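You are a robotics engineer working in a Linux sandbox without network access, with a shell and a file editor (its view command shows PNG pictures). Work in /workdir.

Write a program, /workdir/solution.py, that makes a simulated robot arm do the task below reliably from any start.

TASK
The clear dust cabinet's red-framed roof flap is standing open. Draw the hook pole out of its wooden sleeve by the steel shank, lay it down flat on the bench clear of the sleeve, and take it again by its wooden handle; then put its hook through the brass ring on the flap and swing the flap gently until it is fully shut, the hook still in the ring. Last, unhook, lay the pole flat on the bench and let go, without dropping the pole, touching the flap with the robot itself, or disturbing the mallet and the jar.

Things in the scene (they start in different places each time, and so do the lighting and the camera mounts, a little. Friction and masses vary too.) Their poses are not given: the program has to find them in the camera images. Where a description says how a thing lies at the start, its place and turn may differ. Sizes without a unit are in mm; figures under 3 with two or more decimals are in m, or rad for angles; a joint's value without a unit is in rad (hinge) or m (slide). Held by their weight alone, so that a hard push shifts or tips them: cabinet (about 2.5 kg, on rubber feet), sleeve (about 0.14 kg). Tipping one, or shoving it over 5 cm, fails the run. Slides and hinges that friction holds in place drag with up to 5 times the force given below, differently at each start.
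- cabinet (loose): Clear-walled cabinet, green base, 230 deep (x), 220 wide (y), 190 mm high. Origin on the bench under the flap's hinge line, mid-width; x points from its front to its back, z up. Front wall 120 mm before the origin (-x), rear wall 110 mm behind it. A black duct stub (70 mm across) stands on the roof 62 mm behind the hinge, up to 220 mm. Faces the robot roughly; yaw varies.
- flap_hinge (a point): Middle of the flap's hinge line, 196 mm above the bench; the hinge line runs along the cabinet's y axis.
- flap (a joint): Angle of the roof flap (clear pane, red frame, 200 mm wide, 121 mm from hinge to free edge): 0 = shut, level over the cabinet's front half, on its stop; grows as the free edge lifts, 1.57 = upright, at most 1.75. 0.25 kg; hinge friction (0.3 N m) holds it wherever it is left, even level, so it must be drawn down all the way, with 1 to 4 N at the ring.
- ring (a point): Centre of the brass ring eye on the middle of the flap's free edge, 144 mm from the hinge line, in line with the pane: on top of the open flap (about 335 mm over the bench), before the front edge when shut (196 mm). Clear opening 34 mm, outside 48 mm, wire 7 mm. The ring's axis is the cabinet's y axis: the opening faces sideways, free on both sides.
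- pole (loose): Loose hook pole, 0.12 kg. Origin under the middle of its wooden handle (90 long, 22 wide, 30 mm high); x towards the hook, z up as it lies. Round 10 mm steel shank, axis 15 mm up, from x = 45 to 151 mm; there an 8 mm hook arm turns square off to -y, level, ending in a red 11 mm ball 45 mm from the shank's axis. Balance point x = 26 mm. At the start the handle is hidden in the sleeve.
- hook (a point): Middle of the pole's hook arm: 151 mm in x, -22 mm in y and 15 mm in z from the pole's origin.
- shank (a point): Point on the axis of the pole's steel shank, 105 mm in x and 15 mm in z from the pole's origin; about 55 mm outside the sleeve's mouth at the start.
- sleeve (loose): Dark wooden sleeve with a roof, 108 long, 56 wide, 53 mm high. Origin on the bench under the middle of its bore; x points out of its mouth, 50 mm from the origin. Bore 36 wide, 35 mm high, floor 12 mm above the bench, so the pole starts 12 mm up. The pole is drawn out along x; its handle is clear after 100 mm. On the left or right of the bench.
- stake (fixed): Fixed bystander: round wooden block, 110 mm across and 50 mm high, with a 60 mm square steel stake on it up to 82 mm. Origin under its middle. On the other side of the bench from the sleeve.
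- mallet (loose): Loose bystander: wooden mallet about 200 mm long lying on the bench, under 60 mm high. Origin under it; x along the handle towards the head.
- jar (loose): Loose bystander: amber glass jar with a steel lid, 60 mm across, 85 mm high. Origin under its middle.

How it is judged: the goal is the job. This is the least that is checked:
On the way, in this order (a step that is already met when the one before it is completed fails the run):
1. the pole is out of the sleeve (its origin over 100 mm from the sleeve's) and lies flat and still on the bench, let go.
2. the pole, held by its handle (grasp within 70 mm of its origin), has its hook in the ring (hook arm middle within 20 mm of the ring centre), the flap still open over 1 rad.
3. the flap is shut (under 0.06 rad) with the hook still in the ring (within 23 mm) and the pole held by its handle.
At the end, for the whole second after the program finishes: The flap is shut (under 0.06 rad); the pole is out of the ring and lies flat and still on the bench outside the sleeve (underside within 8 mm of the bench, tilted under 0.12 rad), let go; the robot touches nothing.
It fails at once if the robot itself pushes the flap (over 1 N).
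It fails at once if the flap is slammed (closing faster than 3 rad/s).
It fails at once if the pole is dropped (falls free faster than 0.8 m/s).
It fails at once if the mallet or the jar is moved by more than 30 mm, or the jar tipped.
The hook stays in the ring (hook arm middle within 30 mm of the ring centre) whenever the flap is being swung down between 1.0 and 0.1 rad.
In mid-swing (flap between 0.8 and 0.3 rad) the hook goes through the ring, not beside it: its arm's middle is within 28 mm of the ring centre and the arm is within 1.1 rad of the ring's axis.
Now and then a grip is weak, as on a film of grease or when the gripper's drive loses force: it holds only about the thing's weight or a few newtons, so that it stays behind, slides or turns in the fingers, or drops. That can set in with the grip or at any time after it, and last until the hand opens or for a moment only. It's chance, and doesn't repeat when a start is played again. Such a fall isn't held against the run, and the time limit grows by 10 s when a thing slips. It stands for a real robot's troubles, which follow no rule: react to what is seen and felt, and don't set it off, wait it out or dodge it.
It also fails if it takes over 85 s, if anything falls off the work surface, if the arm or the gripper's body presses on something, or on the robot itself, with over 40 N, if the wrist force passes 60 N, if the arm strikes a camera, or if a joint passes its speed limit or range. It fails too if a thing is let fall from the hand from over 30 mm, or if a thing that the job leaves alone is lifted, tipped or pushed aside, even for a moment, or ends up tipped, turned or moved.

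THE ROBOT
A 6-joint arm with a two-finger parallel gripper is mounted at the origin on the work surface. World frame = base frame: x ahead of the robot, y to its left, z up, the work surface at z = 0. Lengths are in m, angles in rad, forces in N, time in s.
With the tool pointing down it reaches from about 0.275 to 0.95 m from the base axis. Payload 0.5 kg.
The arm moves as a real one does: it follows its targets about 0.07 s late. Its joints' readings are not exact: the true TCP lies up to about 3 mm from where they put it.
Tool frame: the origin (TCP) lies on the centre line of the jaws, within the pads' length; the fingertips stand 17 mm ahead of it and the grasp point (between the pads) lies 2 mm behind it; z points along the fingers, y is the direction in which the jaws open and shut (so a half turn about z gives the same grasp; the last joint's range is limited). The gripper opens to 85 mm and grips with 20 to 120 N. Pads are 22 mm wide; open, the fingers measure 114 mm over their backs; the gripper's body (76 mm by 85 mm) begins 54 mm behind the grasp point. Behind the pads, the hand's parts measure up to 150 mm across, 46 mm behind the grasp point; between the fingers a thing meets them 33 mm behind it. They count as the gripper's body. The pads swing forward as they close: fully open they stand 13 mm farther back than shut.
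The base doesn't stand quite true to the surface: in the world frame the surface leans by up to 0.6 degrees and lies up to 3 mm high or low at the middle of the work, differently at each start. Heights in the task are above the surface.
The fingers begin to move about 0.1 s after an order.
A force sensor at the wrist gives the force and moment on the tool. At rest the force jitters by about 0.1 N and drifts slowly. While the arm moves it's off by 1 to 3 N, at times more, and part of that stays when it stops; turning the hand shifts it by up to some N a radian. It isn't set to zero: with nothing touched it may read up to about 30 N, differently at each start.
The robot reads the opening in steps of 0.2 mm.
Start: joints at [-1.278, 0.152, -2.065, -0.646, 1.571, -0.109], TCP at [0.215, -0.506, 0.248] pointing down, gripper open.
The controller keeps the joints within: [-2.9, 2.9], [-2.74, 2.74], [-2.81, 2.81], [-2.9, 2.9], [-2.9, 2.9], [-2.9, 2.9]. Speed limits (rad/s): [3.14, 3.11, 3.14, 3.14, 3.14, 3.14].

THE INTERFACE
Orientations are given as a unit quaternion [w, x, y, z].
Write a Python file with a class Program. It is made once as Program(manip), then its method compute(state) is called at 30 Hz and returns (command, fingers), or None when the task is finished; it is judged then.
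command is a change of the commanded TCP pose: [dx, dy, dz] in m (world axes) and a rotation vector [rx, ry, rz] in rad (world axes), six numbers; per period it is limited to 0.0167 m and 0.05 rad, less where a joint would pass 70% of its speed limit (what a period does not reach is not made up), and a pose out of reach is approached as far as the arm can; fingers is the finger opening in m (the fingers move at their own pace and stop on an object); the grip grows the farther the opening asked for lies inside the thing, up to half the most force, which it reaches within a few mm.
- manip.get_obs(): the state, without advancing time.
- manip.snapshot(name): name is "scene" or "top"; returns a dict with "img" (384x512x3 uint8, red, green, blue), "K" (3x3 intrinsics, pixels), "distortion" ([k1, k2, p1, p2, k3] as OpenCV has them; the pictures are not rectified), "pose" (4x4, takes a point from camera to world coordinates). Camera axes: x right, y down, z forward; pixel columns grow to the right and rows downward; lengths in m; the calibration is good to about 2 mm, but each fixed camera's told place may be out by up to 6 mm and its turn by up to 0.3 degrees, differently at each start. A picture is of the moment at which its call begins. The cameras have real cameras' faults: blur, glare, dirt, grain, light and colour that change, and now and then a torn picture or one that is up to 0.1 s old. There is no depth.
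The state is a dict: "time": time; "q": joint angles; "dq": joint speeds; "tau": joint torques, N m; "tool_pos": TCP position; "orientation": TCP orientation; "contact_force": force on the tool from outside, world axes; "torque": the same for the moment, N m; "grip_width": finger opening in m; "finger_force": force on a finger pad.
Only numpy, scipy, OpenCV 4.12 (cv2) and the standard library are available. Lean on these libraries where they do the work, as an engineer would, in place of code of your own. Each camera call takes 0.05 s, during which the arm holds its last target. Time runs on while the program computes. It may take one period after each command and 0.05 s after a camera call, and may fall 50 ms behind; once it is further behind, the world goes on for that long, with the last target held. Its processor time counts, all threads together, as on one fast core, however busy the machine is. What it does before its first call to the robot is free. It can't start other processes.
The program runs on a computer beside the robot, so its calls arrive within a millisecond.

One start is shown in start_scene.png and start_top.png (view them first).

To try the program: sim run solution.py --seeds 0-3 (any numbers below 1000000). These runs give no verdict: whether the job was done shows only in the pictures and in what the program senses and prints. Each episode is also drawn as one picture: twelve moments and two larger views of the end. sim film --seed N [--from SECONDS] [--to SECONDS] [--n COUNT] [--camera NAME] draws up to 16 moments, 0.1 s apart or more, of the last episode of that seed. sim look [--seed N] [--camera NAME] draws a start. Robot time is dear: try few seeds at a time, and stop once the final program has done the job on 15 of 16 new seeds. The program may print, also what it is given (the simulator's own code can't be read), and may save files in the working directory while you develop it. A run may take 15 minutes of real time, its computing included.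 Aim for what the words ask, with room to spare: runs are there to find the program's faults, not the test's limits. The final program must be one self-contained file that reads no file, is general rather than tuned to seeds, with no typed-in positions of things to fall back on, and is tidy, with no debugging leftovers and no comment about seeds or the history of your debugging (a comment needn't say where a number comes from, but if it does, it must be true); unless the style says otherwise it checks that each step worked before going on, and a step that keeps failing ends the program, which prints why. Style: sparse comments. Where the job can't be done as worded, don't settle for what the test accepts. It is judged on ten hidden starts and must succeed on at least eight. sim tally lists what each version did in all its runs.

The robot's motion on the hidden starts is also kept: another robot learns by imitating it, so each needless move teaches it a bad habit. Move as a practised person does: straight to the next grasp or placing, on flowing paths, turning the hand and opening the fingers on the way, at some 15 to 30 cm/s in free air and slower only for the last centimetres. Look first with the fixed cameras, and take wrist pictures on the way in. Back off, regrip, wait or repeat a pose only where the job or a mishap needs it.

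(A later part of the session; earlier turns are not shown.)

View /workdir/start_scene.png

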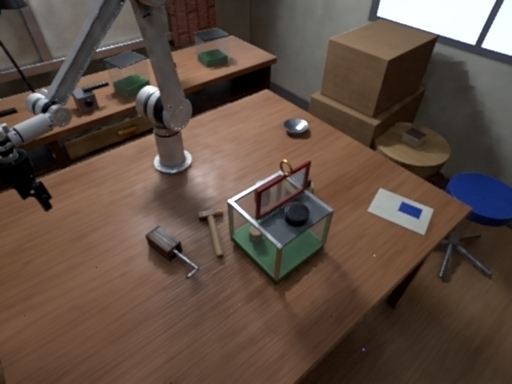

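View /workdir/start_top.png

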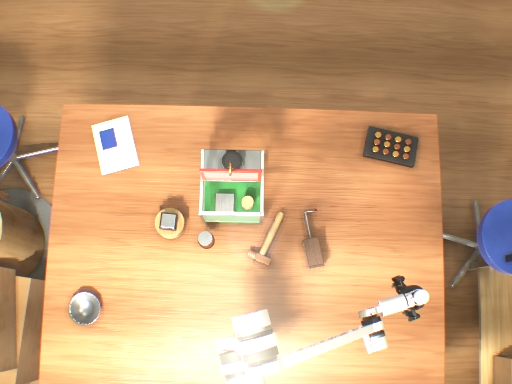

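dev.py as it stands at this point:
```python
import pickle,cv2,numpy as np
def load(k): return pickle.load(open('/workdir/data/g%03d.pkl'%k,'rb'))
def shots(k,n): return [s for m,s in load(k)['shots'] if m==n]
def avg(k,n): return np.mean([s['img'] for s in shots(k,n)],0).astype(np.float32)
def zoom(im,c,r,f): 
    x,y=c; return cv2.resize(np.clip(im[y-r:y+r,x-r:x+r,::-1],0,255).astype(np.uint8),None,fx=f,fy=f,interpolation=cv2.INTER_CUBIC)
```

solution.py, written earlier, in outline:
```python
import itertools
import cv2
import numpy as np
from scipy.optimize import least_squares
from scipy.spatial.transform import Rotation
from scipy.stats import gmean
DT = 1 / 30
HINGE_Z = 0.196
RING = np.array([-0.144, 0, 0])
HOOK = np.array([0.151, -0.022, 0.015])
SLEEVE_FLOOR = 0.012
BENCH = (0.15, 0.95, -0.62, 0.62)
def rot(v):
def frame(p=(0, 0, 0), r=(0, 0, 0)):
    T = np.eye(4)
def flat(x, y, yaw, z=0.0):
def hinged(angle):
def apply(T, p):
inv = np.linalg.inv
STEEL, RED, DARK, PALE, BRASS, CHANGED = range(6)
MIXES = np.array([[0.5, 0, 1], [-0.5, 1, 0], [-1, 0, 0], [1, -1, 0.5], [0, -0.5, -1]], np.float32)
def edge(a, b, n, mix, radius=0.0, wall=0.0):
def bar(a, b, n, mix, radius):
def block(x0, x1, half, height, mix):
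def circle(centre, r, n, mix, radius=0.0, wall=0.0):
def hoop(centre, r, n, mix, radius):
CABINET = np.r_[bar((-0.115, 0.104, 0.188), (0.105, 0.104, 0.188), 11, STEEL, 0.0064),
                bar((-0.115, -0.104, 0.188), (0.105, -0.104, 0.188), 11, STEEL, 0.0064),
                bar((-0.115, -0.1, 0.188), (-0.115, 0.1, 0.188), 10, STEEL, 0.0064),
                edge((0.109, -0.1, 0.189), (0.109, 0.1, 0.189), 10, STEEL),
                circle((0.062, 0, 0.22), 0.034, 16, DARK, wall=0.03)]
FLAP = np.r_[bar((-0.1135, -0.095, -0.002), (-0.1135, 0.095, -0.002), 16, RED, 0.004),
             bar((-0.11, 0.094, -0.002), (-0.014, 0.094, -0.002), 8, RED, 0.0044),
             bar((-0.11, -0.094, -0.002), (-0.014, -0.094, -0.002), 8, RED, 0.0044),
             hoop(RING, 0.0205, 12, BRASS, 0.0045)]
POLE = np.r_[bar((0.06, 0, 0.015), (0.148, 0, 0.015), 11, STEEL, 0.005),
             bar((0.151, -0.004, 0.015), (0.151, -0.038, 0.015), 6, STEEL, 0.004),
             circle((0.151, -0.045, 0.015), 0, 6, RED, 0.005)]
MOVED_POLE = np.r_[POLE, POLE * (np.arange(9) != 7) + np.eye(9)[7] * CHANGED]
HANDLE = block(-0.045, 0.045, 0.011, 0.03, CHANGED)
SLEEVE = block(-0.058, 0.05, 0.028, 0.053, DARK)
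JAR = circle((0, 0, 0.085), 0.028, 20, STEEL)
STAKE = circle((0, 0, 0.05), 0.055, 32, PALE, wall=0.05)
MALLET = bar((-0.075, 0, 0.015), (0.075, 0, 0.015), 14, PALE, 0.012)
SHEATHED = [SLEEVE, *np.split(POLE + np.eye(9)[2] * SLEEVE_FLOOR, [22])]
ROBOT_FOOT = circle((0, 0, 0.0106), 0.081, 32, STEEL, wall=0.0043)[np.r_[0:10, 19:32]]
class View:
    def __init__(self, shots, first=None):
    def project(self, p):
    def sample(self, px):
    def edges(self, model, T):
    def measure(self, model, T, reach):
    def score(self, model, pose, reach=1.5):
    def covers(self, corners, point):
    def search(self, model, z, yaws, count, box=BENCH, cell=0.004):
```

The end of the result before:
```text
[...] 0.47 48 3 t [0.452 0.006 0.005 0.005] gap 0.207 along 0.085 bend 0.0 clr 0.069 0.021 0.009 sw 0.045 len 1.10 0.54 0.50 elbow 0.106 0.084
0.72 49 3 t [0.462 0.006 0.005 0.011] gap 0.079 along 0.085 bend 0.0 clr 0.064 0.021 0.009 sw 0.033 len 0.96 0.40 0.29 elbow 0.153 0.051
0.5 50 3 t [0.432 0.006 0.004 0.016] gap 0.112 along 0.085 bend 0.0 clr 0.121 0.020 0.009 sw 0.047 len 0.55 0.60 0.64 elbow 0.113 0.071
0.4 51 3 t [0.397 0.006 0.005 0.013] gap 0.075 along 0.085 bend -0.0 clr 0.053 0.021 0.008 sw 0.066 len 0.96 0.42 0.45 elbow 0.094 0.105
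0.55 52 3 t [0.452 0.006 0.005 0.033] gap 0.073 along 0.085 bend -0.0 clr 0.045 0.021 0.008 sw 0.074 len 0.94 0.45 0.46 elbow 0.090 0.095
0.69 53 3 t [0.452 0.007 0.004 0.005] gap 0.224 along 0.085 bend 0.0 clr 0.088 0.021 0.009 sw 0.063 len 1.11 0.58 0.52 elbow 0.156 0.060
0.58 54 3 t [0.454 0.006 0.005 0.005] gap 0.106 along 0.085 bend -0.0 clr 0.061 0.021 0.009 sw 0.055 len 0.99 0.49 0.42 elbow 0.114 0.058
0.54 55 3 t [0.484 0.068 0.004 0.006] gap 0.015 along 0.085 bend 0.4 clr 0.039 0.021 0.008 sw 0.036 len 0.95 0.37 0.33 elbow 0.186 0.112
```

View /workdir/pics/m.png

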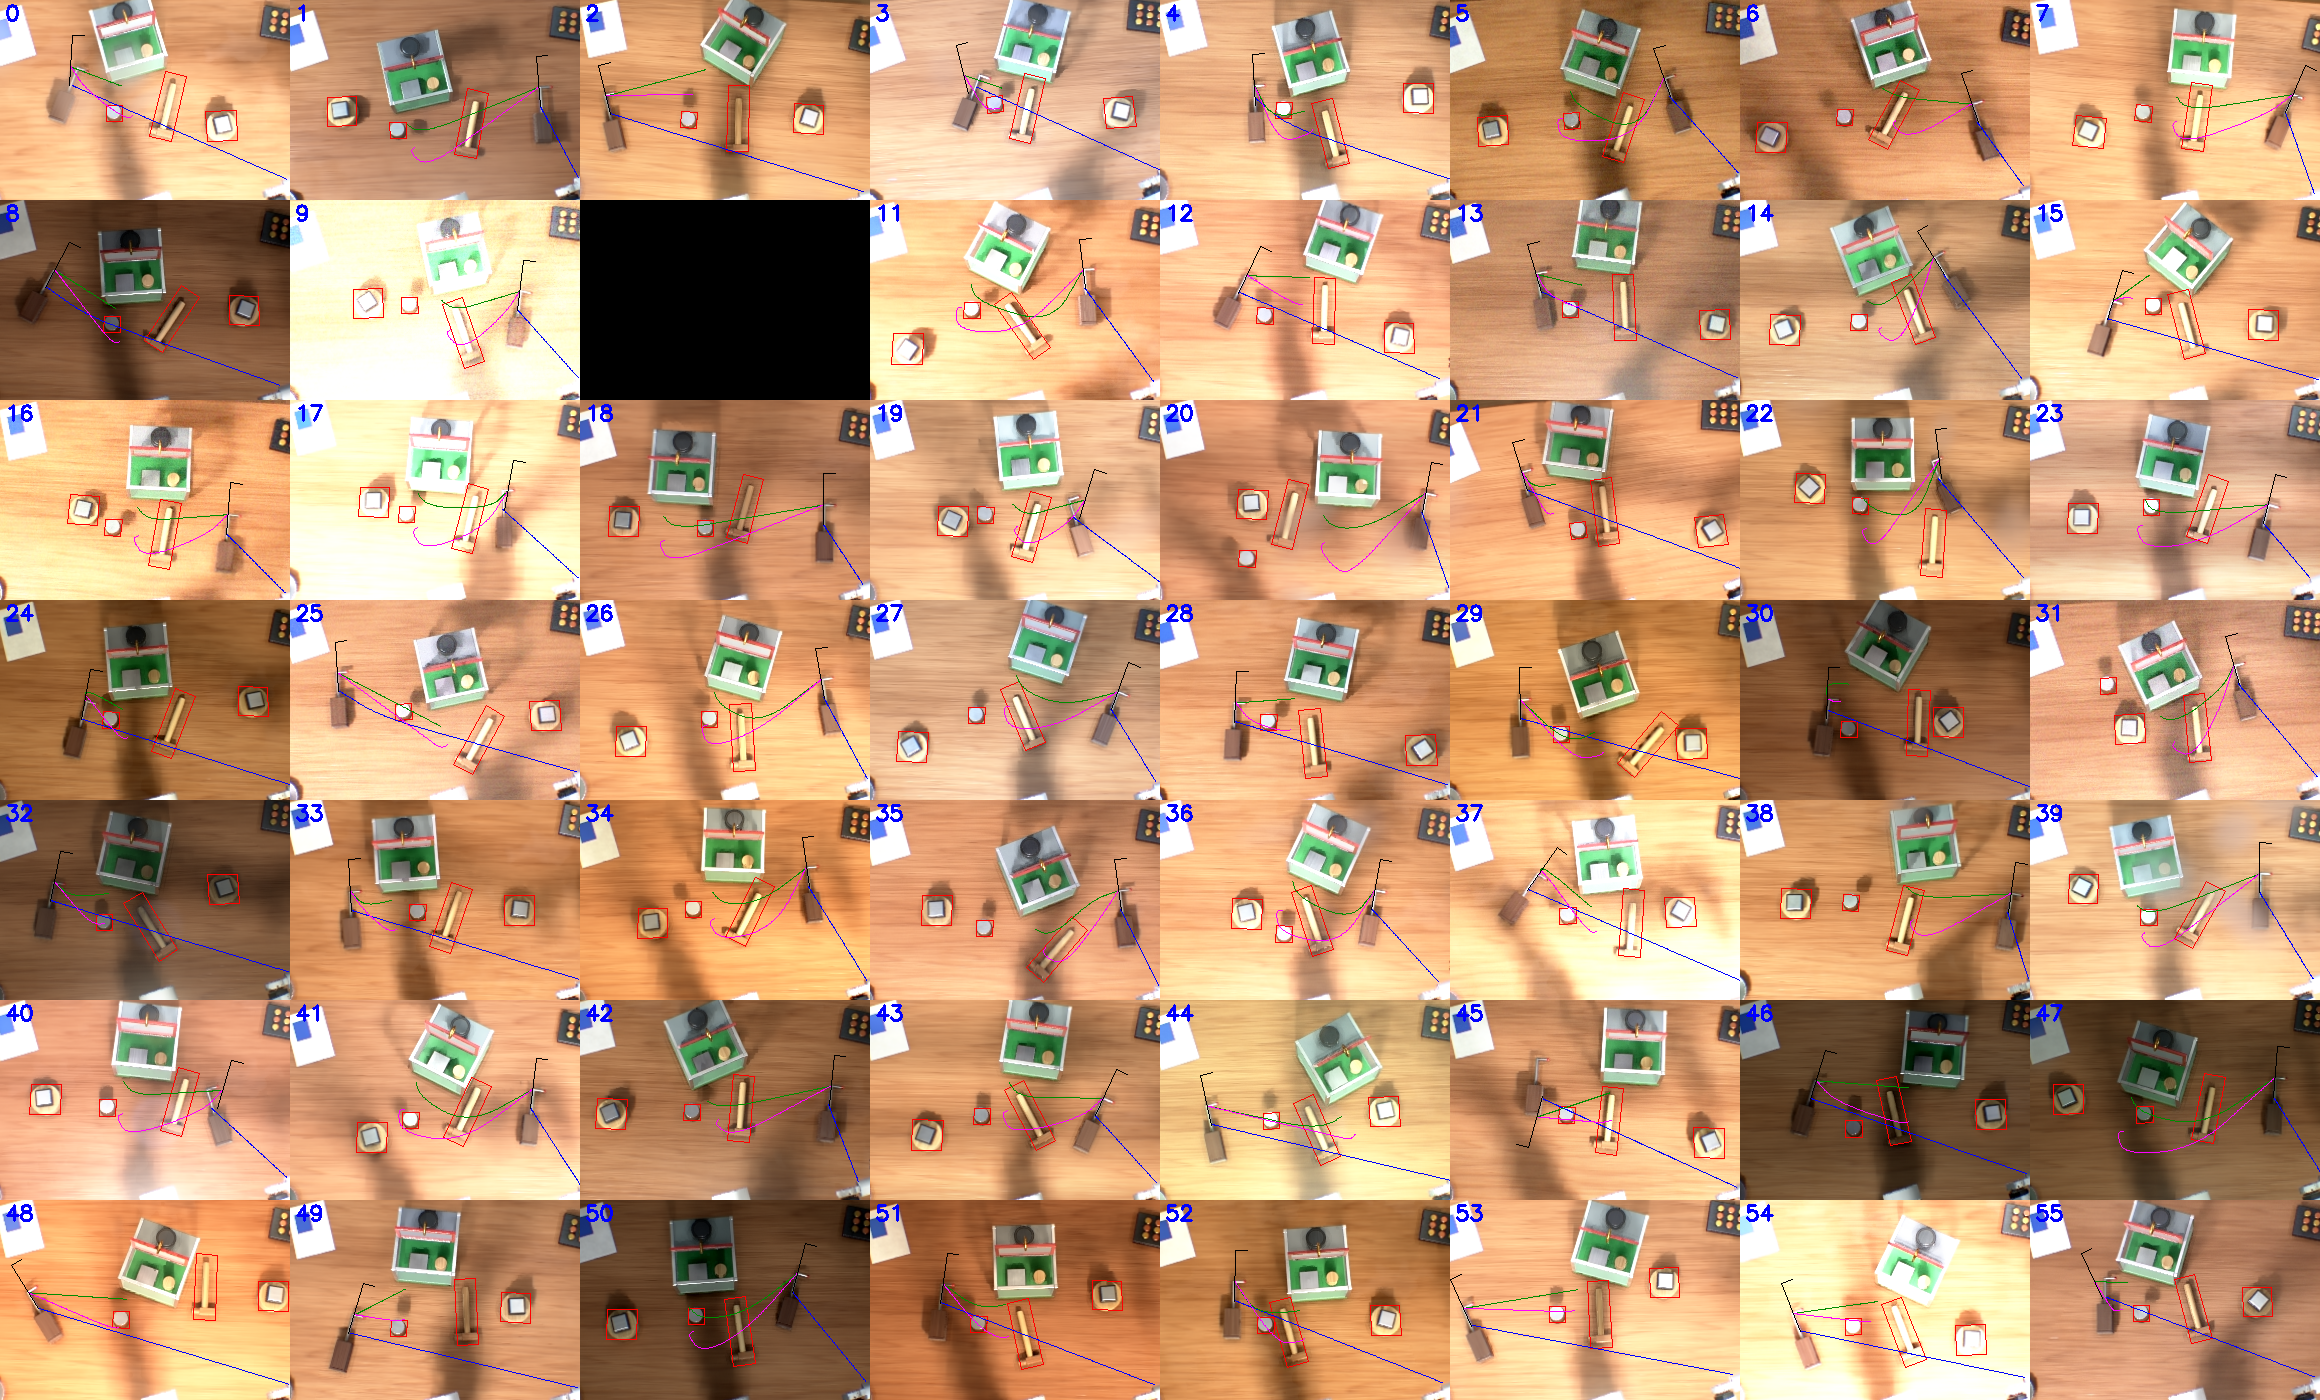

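```bash
cd /workdir; cat > t5.py <<'E'
from dev import *
from solution import *
np.set_printoptions(precision=3,suppress=True,linewidth=200)
tiles=[]
for k in (45,13,30,42,51,10):
    top=View(shots(k,'top')); parts=SHEATHED
    im=cv2.undistort(avg(k,'top'),top.K,shots(k,'top')[0]['distortion']).clip(0,255).astype(np.uint8)[...,::-1].copy()
    im=cv2.resize(im,None,fx=7,fy=7,interpolation=cv2.INTER_CUBIC)
    for i,g in enumerate(top.search(np.vstack(parts),.04,np.arange(-np.pi,np.pi,.08),3,(.2,.75,-.55,.55))):
        x=fit([(top,p) for p in parts],lambda x:[top.cam@flat(*x)]*3,g,(.02,.02,.1))
        print(k,np.array(g),x,np.array([top.score(p,flat(*x)) for p in parts]))
        for p in top.edges(np.vstack(parts),top.cam@flat(*x))[0]: cv2.circle(im,tuple(np.round(p*7+3).astype(int)),2,[(255,255,0),(0,255,0),(255,0,255)][i],-1)
        if i==0: c=np.round(top.project(apply(top.cam,(x[0],x[1],0)))*7).astype(int)
    tiles.append(im[c[1]-400:c[1]+400,c[0]-300:c[0]+300])
cv2.imwrite('pics/z.png',np.vstack([np.hstack(tiles[:3]),np.hstack(tiles[3:])]))
E
python3 t5.py
```

View /workdir/pics/z.png

```text
45 [ 0.516  0.25  -0.102] [ 0.517  0.248 -0.083] [0.308 0.676 0.548]
45 [0.604 0.206 3.098] [0.605 0.207 3.066] [0.305 0.79  0.504]
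45 [ 0.592 -0.174  1.578] [ 0.589 -0.169  1.555] [0.373 0.486 0.35 ]
13 [0.468 0.194 0.298] [0.469 0.196 0.286] [0.162 0.53  0.66 ]
13 [ 0.556 -0.082 -3.062] [ 0.555 -0.082 -3.075] [0.365 0.422 0.195]
13 [ 0.416 -0.086 -0.022] [ 0.418 -0.086 -0.   ] [0.248 0.332 0.181]
30 [ 0.376  0.246 -0.022] [ 0.378  0.255 -0.067] [0.102 0.791 0.732]
30 [0.352 0.538 1.578] [0.352 0.541 1.571] [0.378 0.15  0.177]
30 [0.252 0.118 1.578] [0.253 0.118 1.575] [0.115 0.392 0.067]
42 [ 0.42  -0.378 -0.182] [ 0.42  -0.384 -0.179] [0.062 0.714 0.675]
42 [ 0.528 -0.07   3.098] [ 0.528 -0.069  3.08 ] [0.486 0.341 0.224]
42 [ 0.412 -0.402 -0.022] [ 0.416 -0.398 -0.057] [0.036 0.723 0.719]
51 [ 0.428  0.306 -0.102] [ 0.427  0.302 -0.078] [0.154 0.781 0.529]
51 [ 0.44  -0.018 -2.982] [ 0.439 -0.02  -3.006] [0.302 0.327 0.261]
51 [0.616 0.29  3.098] [0.615 0.29  3.088] [0.152 0.691 0.073]
10 [ 0.368 -0.55  -1.622] [ 0.371 -0.556 -1.615] [0.192 0.123 0.125]
10 [ 0.736  0.25  -1.462] [ 0.734  0.251 -1.456] [0.075 0.111 0.399]
10 [ 0.704 -0.438 -0.182] [ 0.71  -0.438 -0.191] [0.085 0.324 0.31 ]
```

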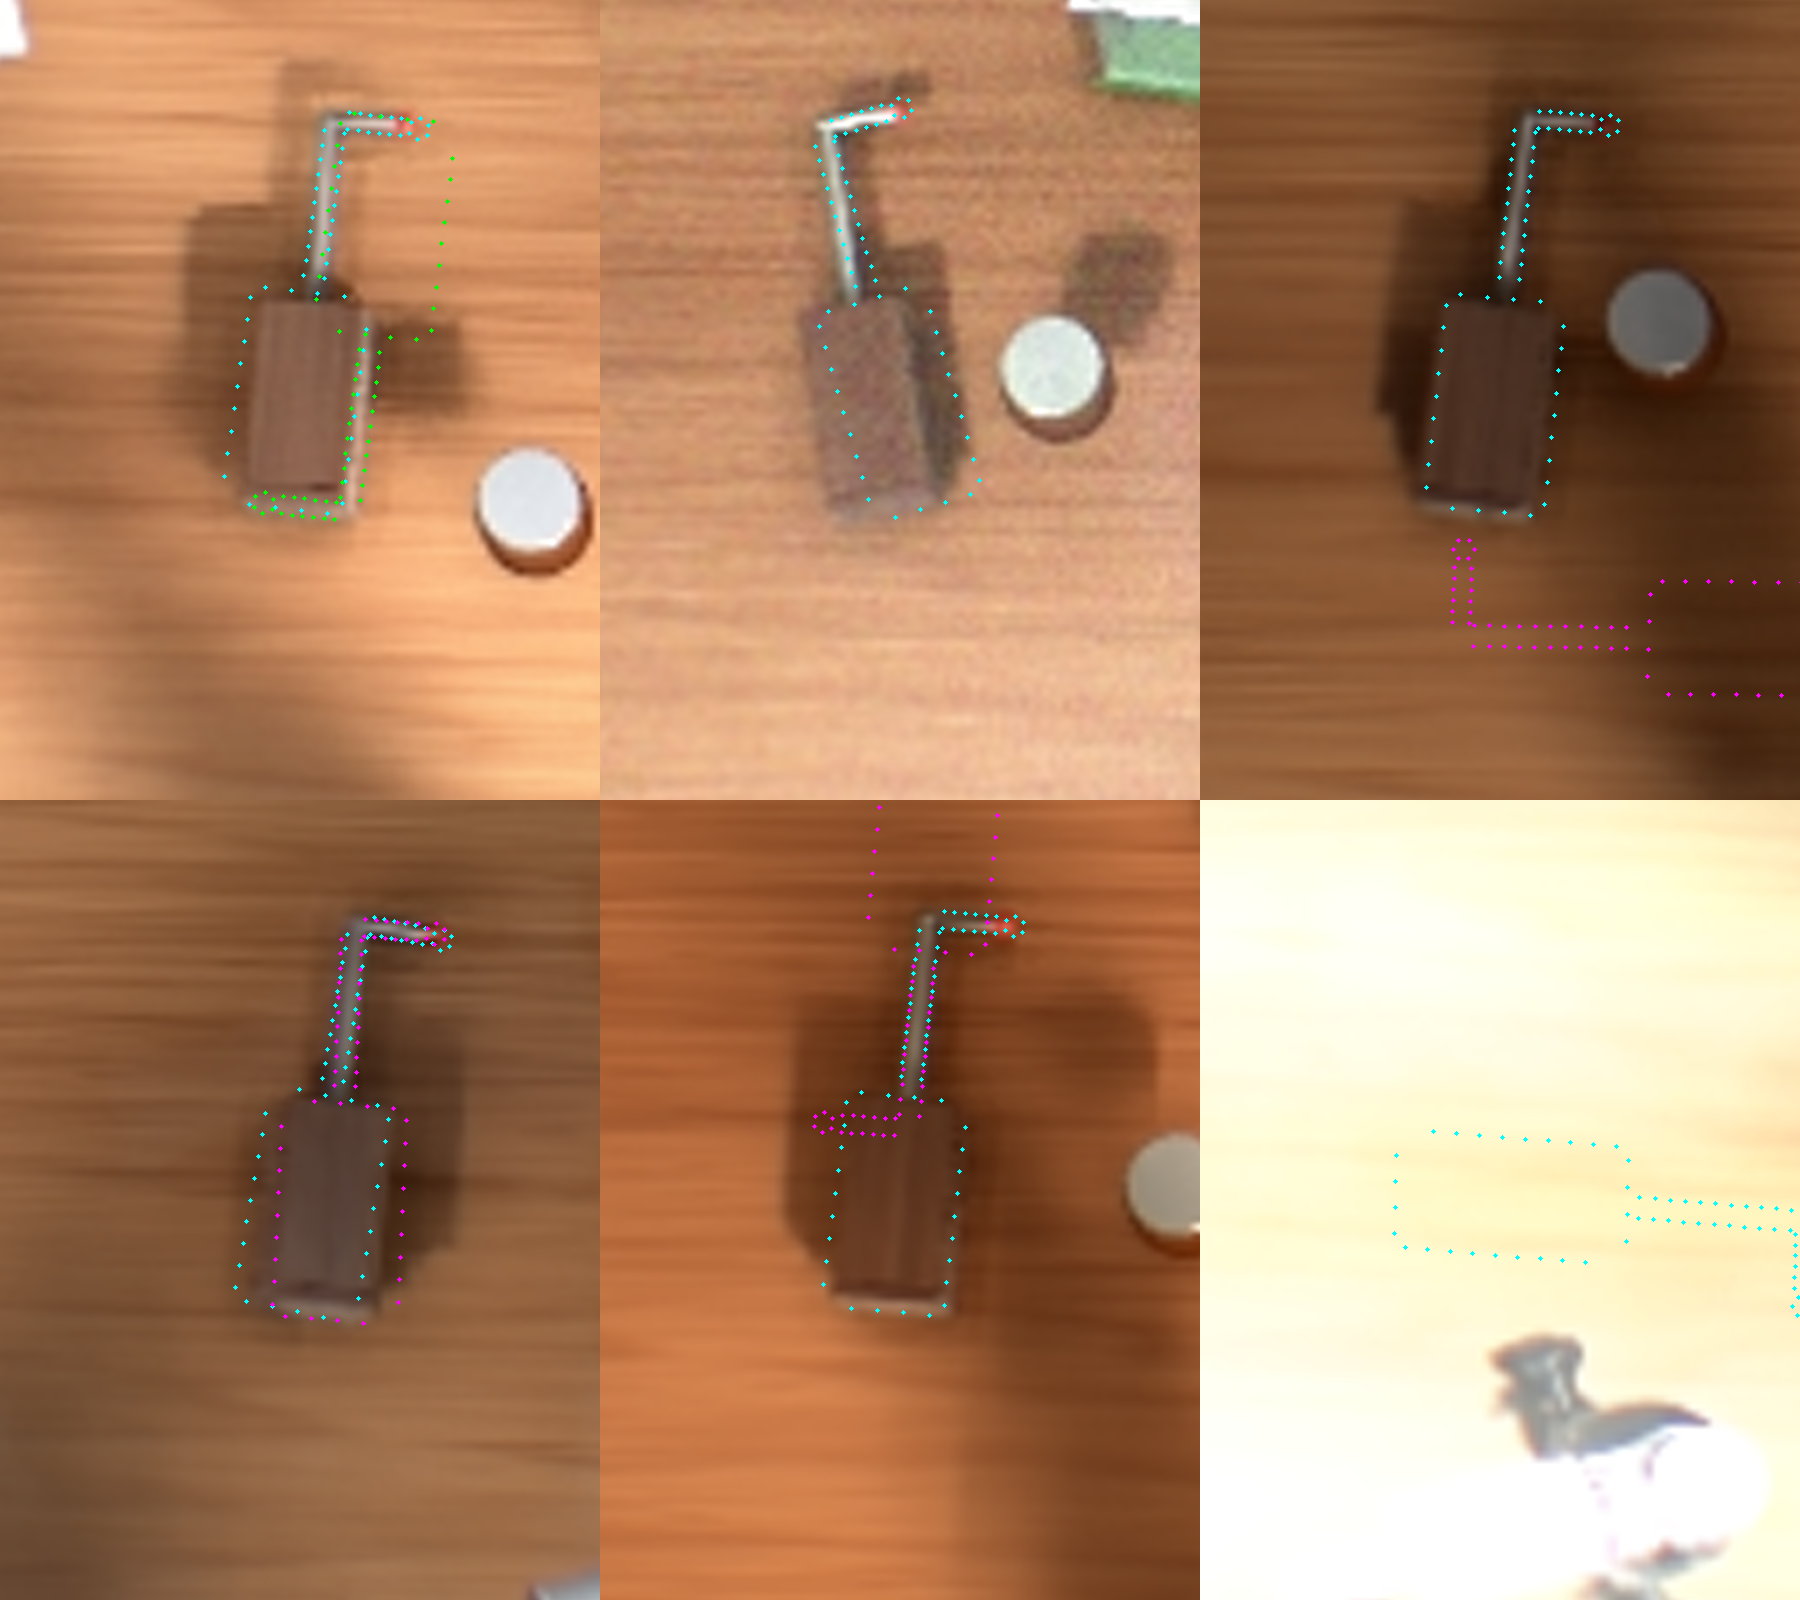

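```bash
cd /workdir; cat > t6.py <<'E'
from dev import *
import solution
from solution import *
np.set_printoptions(precision=3,suppress=True,linewidth=200)
P=np.vstack(SHEATHED[1:]); data=[]
for k in range(56):
    if k==10: continue
    top=View(shots(k,'top'))
    g=top.search(np.vstack(SHEATHED),.04,np.arange(-.8,.8,.08),1,(.28,.56,-.45,.45))[0]
    h=apply(flat(*g),(.151,0,0)); best=[]
    for d in (-.15,-.07,0,.07,.15):
        x0=np.r_[h[:2]-.151*np.array([np.cos(g[2]+d),np.sin(g[2]+d)]),g[2]+d]
        x=fit([(top,P)],lambda x:[top.cam@flat(*x)],x0,(.03,.03,.2),(3,2,1.5,1.5)); best.append((top.score(P,flat(*x)),x))
    s,x=max(best,key=lambda b:b[0]); data.append((k,top,x,s))
pickle.dump({k:x for k,t,x,s in data},open('data/sleeves.pkl','wb'))
print(np.array([d[3] for d in data]))
def ev(model,idx,w):
    sc=[];off=[]
    for k,top,x,_ in data:
        keep=top.mix[...,idx].copy(); top.mix[...,idx]=top.colour@np.float32(w)
        sc.append(top.score(model,flat(*x)))
        y=fit([(top,model)],lambda y:[top.cam@flat(*x)@flat(*y)],(0,0,0),(.02,.02,.1),(3,2,1.5)); off.append(y)
        top.mix[...,idx]=keep
    sc=np.array(sc);off=np.array(off); print(w,'score mean %.2f low'%sc.mean(),np.sort(sc)[:4],'off mean',off.mean(0)*1000,'sd',off.std(0)*1000,'max',np.abs(off).max(0)*1000)
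for w in ([-1,0,0],[0,1,0],[0,0,1],[0,1,1],[0,1,.5],[-.2,1,.5],[-.2,1,1],[-.1,1,.3],[-.2,1,0],[-.4,1,1],[-.1,1,.6],[0,1,.3]): ev(SLEEVE,DARK,w)
for w in ([.5,0,1],[0,0,1],[.25,0,1],[.1,0,1],[.25,-.5,1],[1,0,1]): ev(P,STEEL,w)
E
python3 t6.py
```

```text
[0.787 0.765 0.759 0.783 0.714 0.727 0.753 0.729 0.758 0.616 0.768 0.637 0.743 0.837 0.774 0.706 0.581 0.655 0.799 0.703 0.757 0.825 0.656 0.819 0.653 0.724 0.771 0.728 0.745 0.771 0.767 0.804 0.788
 0.787 0.706 0.774 0.784 0.691 0.786 0.855 0.84  0.775 0.806 0.756 0.7   0.733 0.741 0.775 0.705 0.762 0.673 0.796 0.72  0.568 0.696]
[-1, 0, 0] score mean 0.39 low [0.025 0.074 0.105 0.115] off mean [ 4.86   0.946 -6.239] sd [ 2.746  3.456 14.224] max [11.074 12.25  42.276]
[0, 1, 0] score mean 0.35 low [0.032 0.065 0.074 0.08 ] off mean [ 3.874  0.638 -6.643] sd [ 2.822  2.782 14.354] max [ 9.581  9.891 47.203]
[0, 0, 1] score mean 0.44 low [0.113 0.12  0.127 0.165] off mean [-0.964  0.671 -6.872] sd [ 2.044  4.422 15.312] max [ 5.011  9.208 35.619]
[0, 1, 1] score mean 0.58 low [0.241 0.307 0.326 0.326] off mean [-0.389  0.541 -3.726] sd [ 1.85   2.368 15.4  ] max [ 4.104  5.426 42.22 ]
[0, 1, 0.5] score mean 0.56 low [0.27  0.274 0.275 0.296] off mean [ 0.647  0.648 -6.736] sd [ 1.755  1.866 15.339] max [ 4.549  4.93  39.753]
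[-0.2, 1, 0.5] score mean 0.50 low [0.221 0.24  0.258 0.268] off mean [ 2.181  0.712 -8.378] sd [ 2.417  2.103 17.887] max [ 7.103  5.24  58.064]
[-0.2, 1, 1] score mean 0.61 low [0.277 0.282 0.329 0.359] off mean [ 0.192  0.818 -6.919] sd [ 1.857  2.008 16.328] max [ 4.361  5.755 40.682]
[-0.1, 1, 0.3] score mean 0.46 low [0.142 0.144 0.234 0.239] off mean [ 2.779  0.641 -8.727] sd [ 2.561  2.241 17.574] max [ 7.956  6.35  58.554]
[-0.2, 1, 0] score mean 0.39 low [0.076 0.102 0.107 0.111] off mean [ 4.456  0.478 -6.552] sd [ 2.824  3.111 14.974] max [10.453 10.959 38.23 ]
[-0.4, 1, 1] score mean 0.56 low [0.255 0.294 0.31  0.311] off mean [ 1.083  0.79  -8.166] sd [ 2.221  2.024 17.442] max [ 6.752  5.614 46.594]
[-0.1, 1, 0.6] score mean 0.57 low [0.278 0.279 0.281 0.287] off mean [ 0.939  0.752 -6.999] sd [ 1.903  1.896 16.021] max [ 5.523  5.362 42.691]
[0, 1, 0.3] score mean 0.48 low [0.133 0.183 0.208 0.254] off mean [ 1.851  0.655 -8.027] sd [ 2.185  2.081 16.637] max [ 6.871  5.81  50.701]
[0.5, 0, 1] score mean 0.74 low [0.568 0.581 0.616 0.637] off mean [ 0.11   0.563 -5.493] sd [0.168 0.898 8.599] max [ 0.598  3.279 29.998]
[0, 0, 1] score mean 0.77 low [0.539 0.583 0.619 0.638] off mean [ 0.168  0.194 -1.793] sd [0.253 0.842 7.955] max [ 0.696  1.807 23.437]
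[0.25, 0, 1] score mean 0.76 low [0.555 0.594 0.607 0.638] off mean [ 0.141  0.458 -4.61 ] sd [0.186 0.848 8.529] max [ 0.628  2.937 28.614]
[0.1, 0, 1] score mean 0.76 low [0.544 0.604 0.61  0.641] off mean [ 0.16   0.338 -3.387] sd [0.218 0.829 8.222] max [ 0.672  2.168 22.406]
[0.25, -0.5, 1] score mean 0.75 low [0.495 0.572 0.572 0.583] off mean [ 0.141  0.506 -4.857] sd [0.188 0.956 8.764] max [ 0.539  3.391 29.507]
[1, 0, 1] score mean 0.71 low [0.568 0.58  0.607 0.611] off mean [ 0.083  0.636 -6.115] sd [0.194 1.081 9.18 ] max [ 0.561  3.399 31.233]
```

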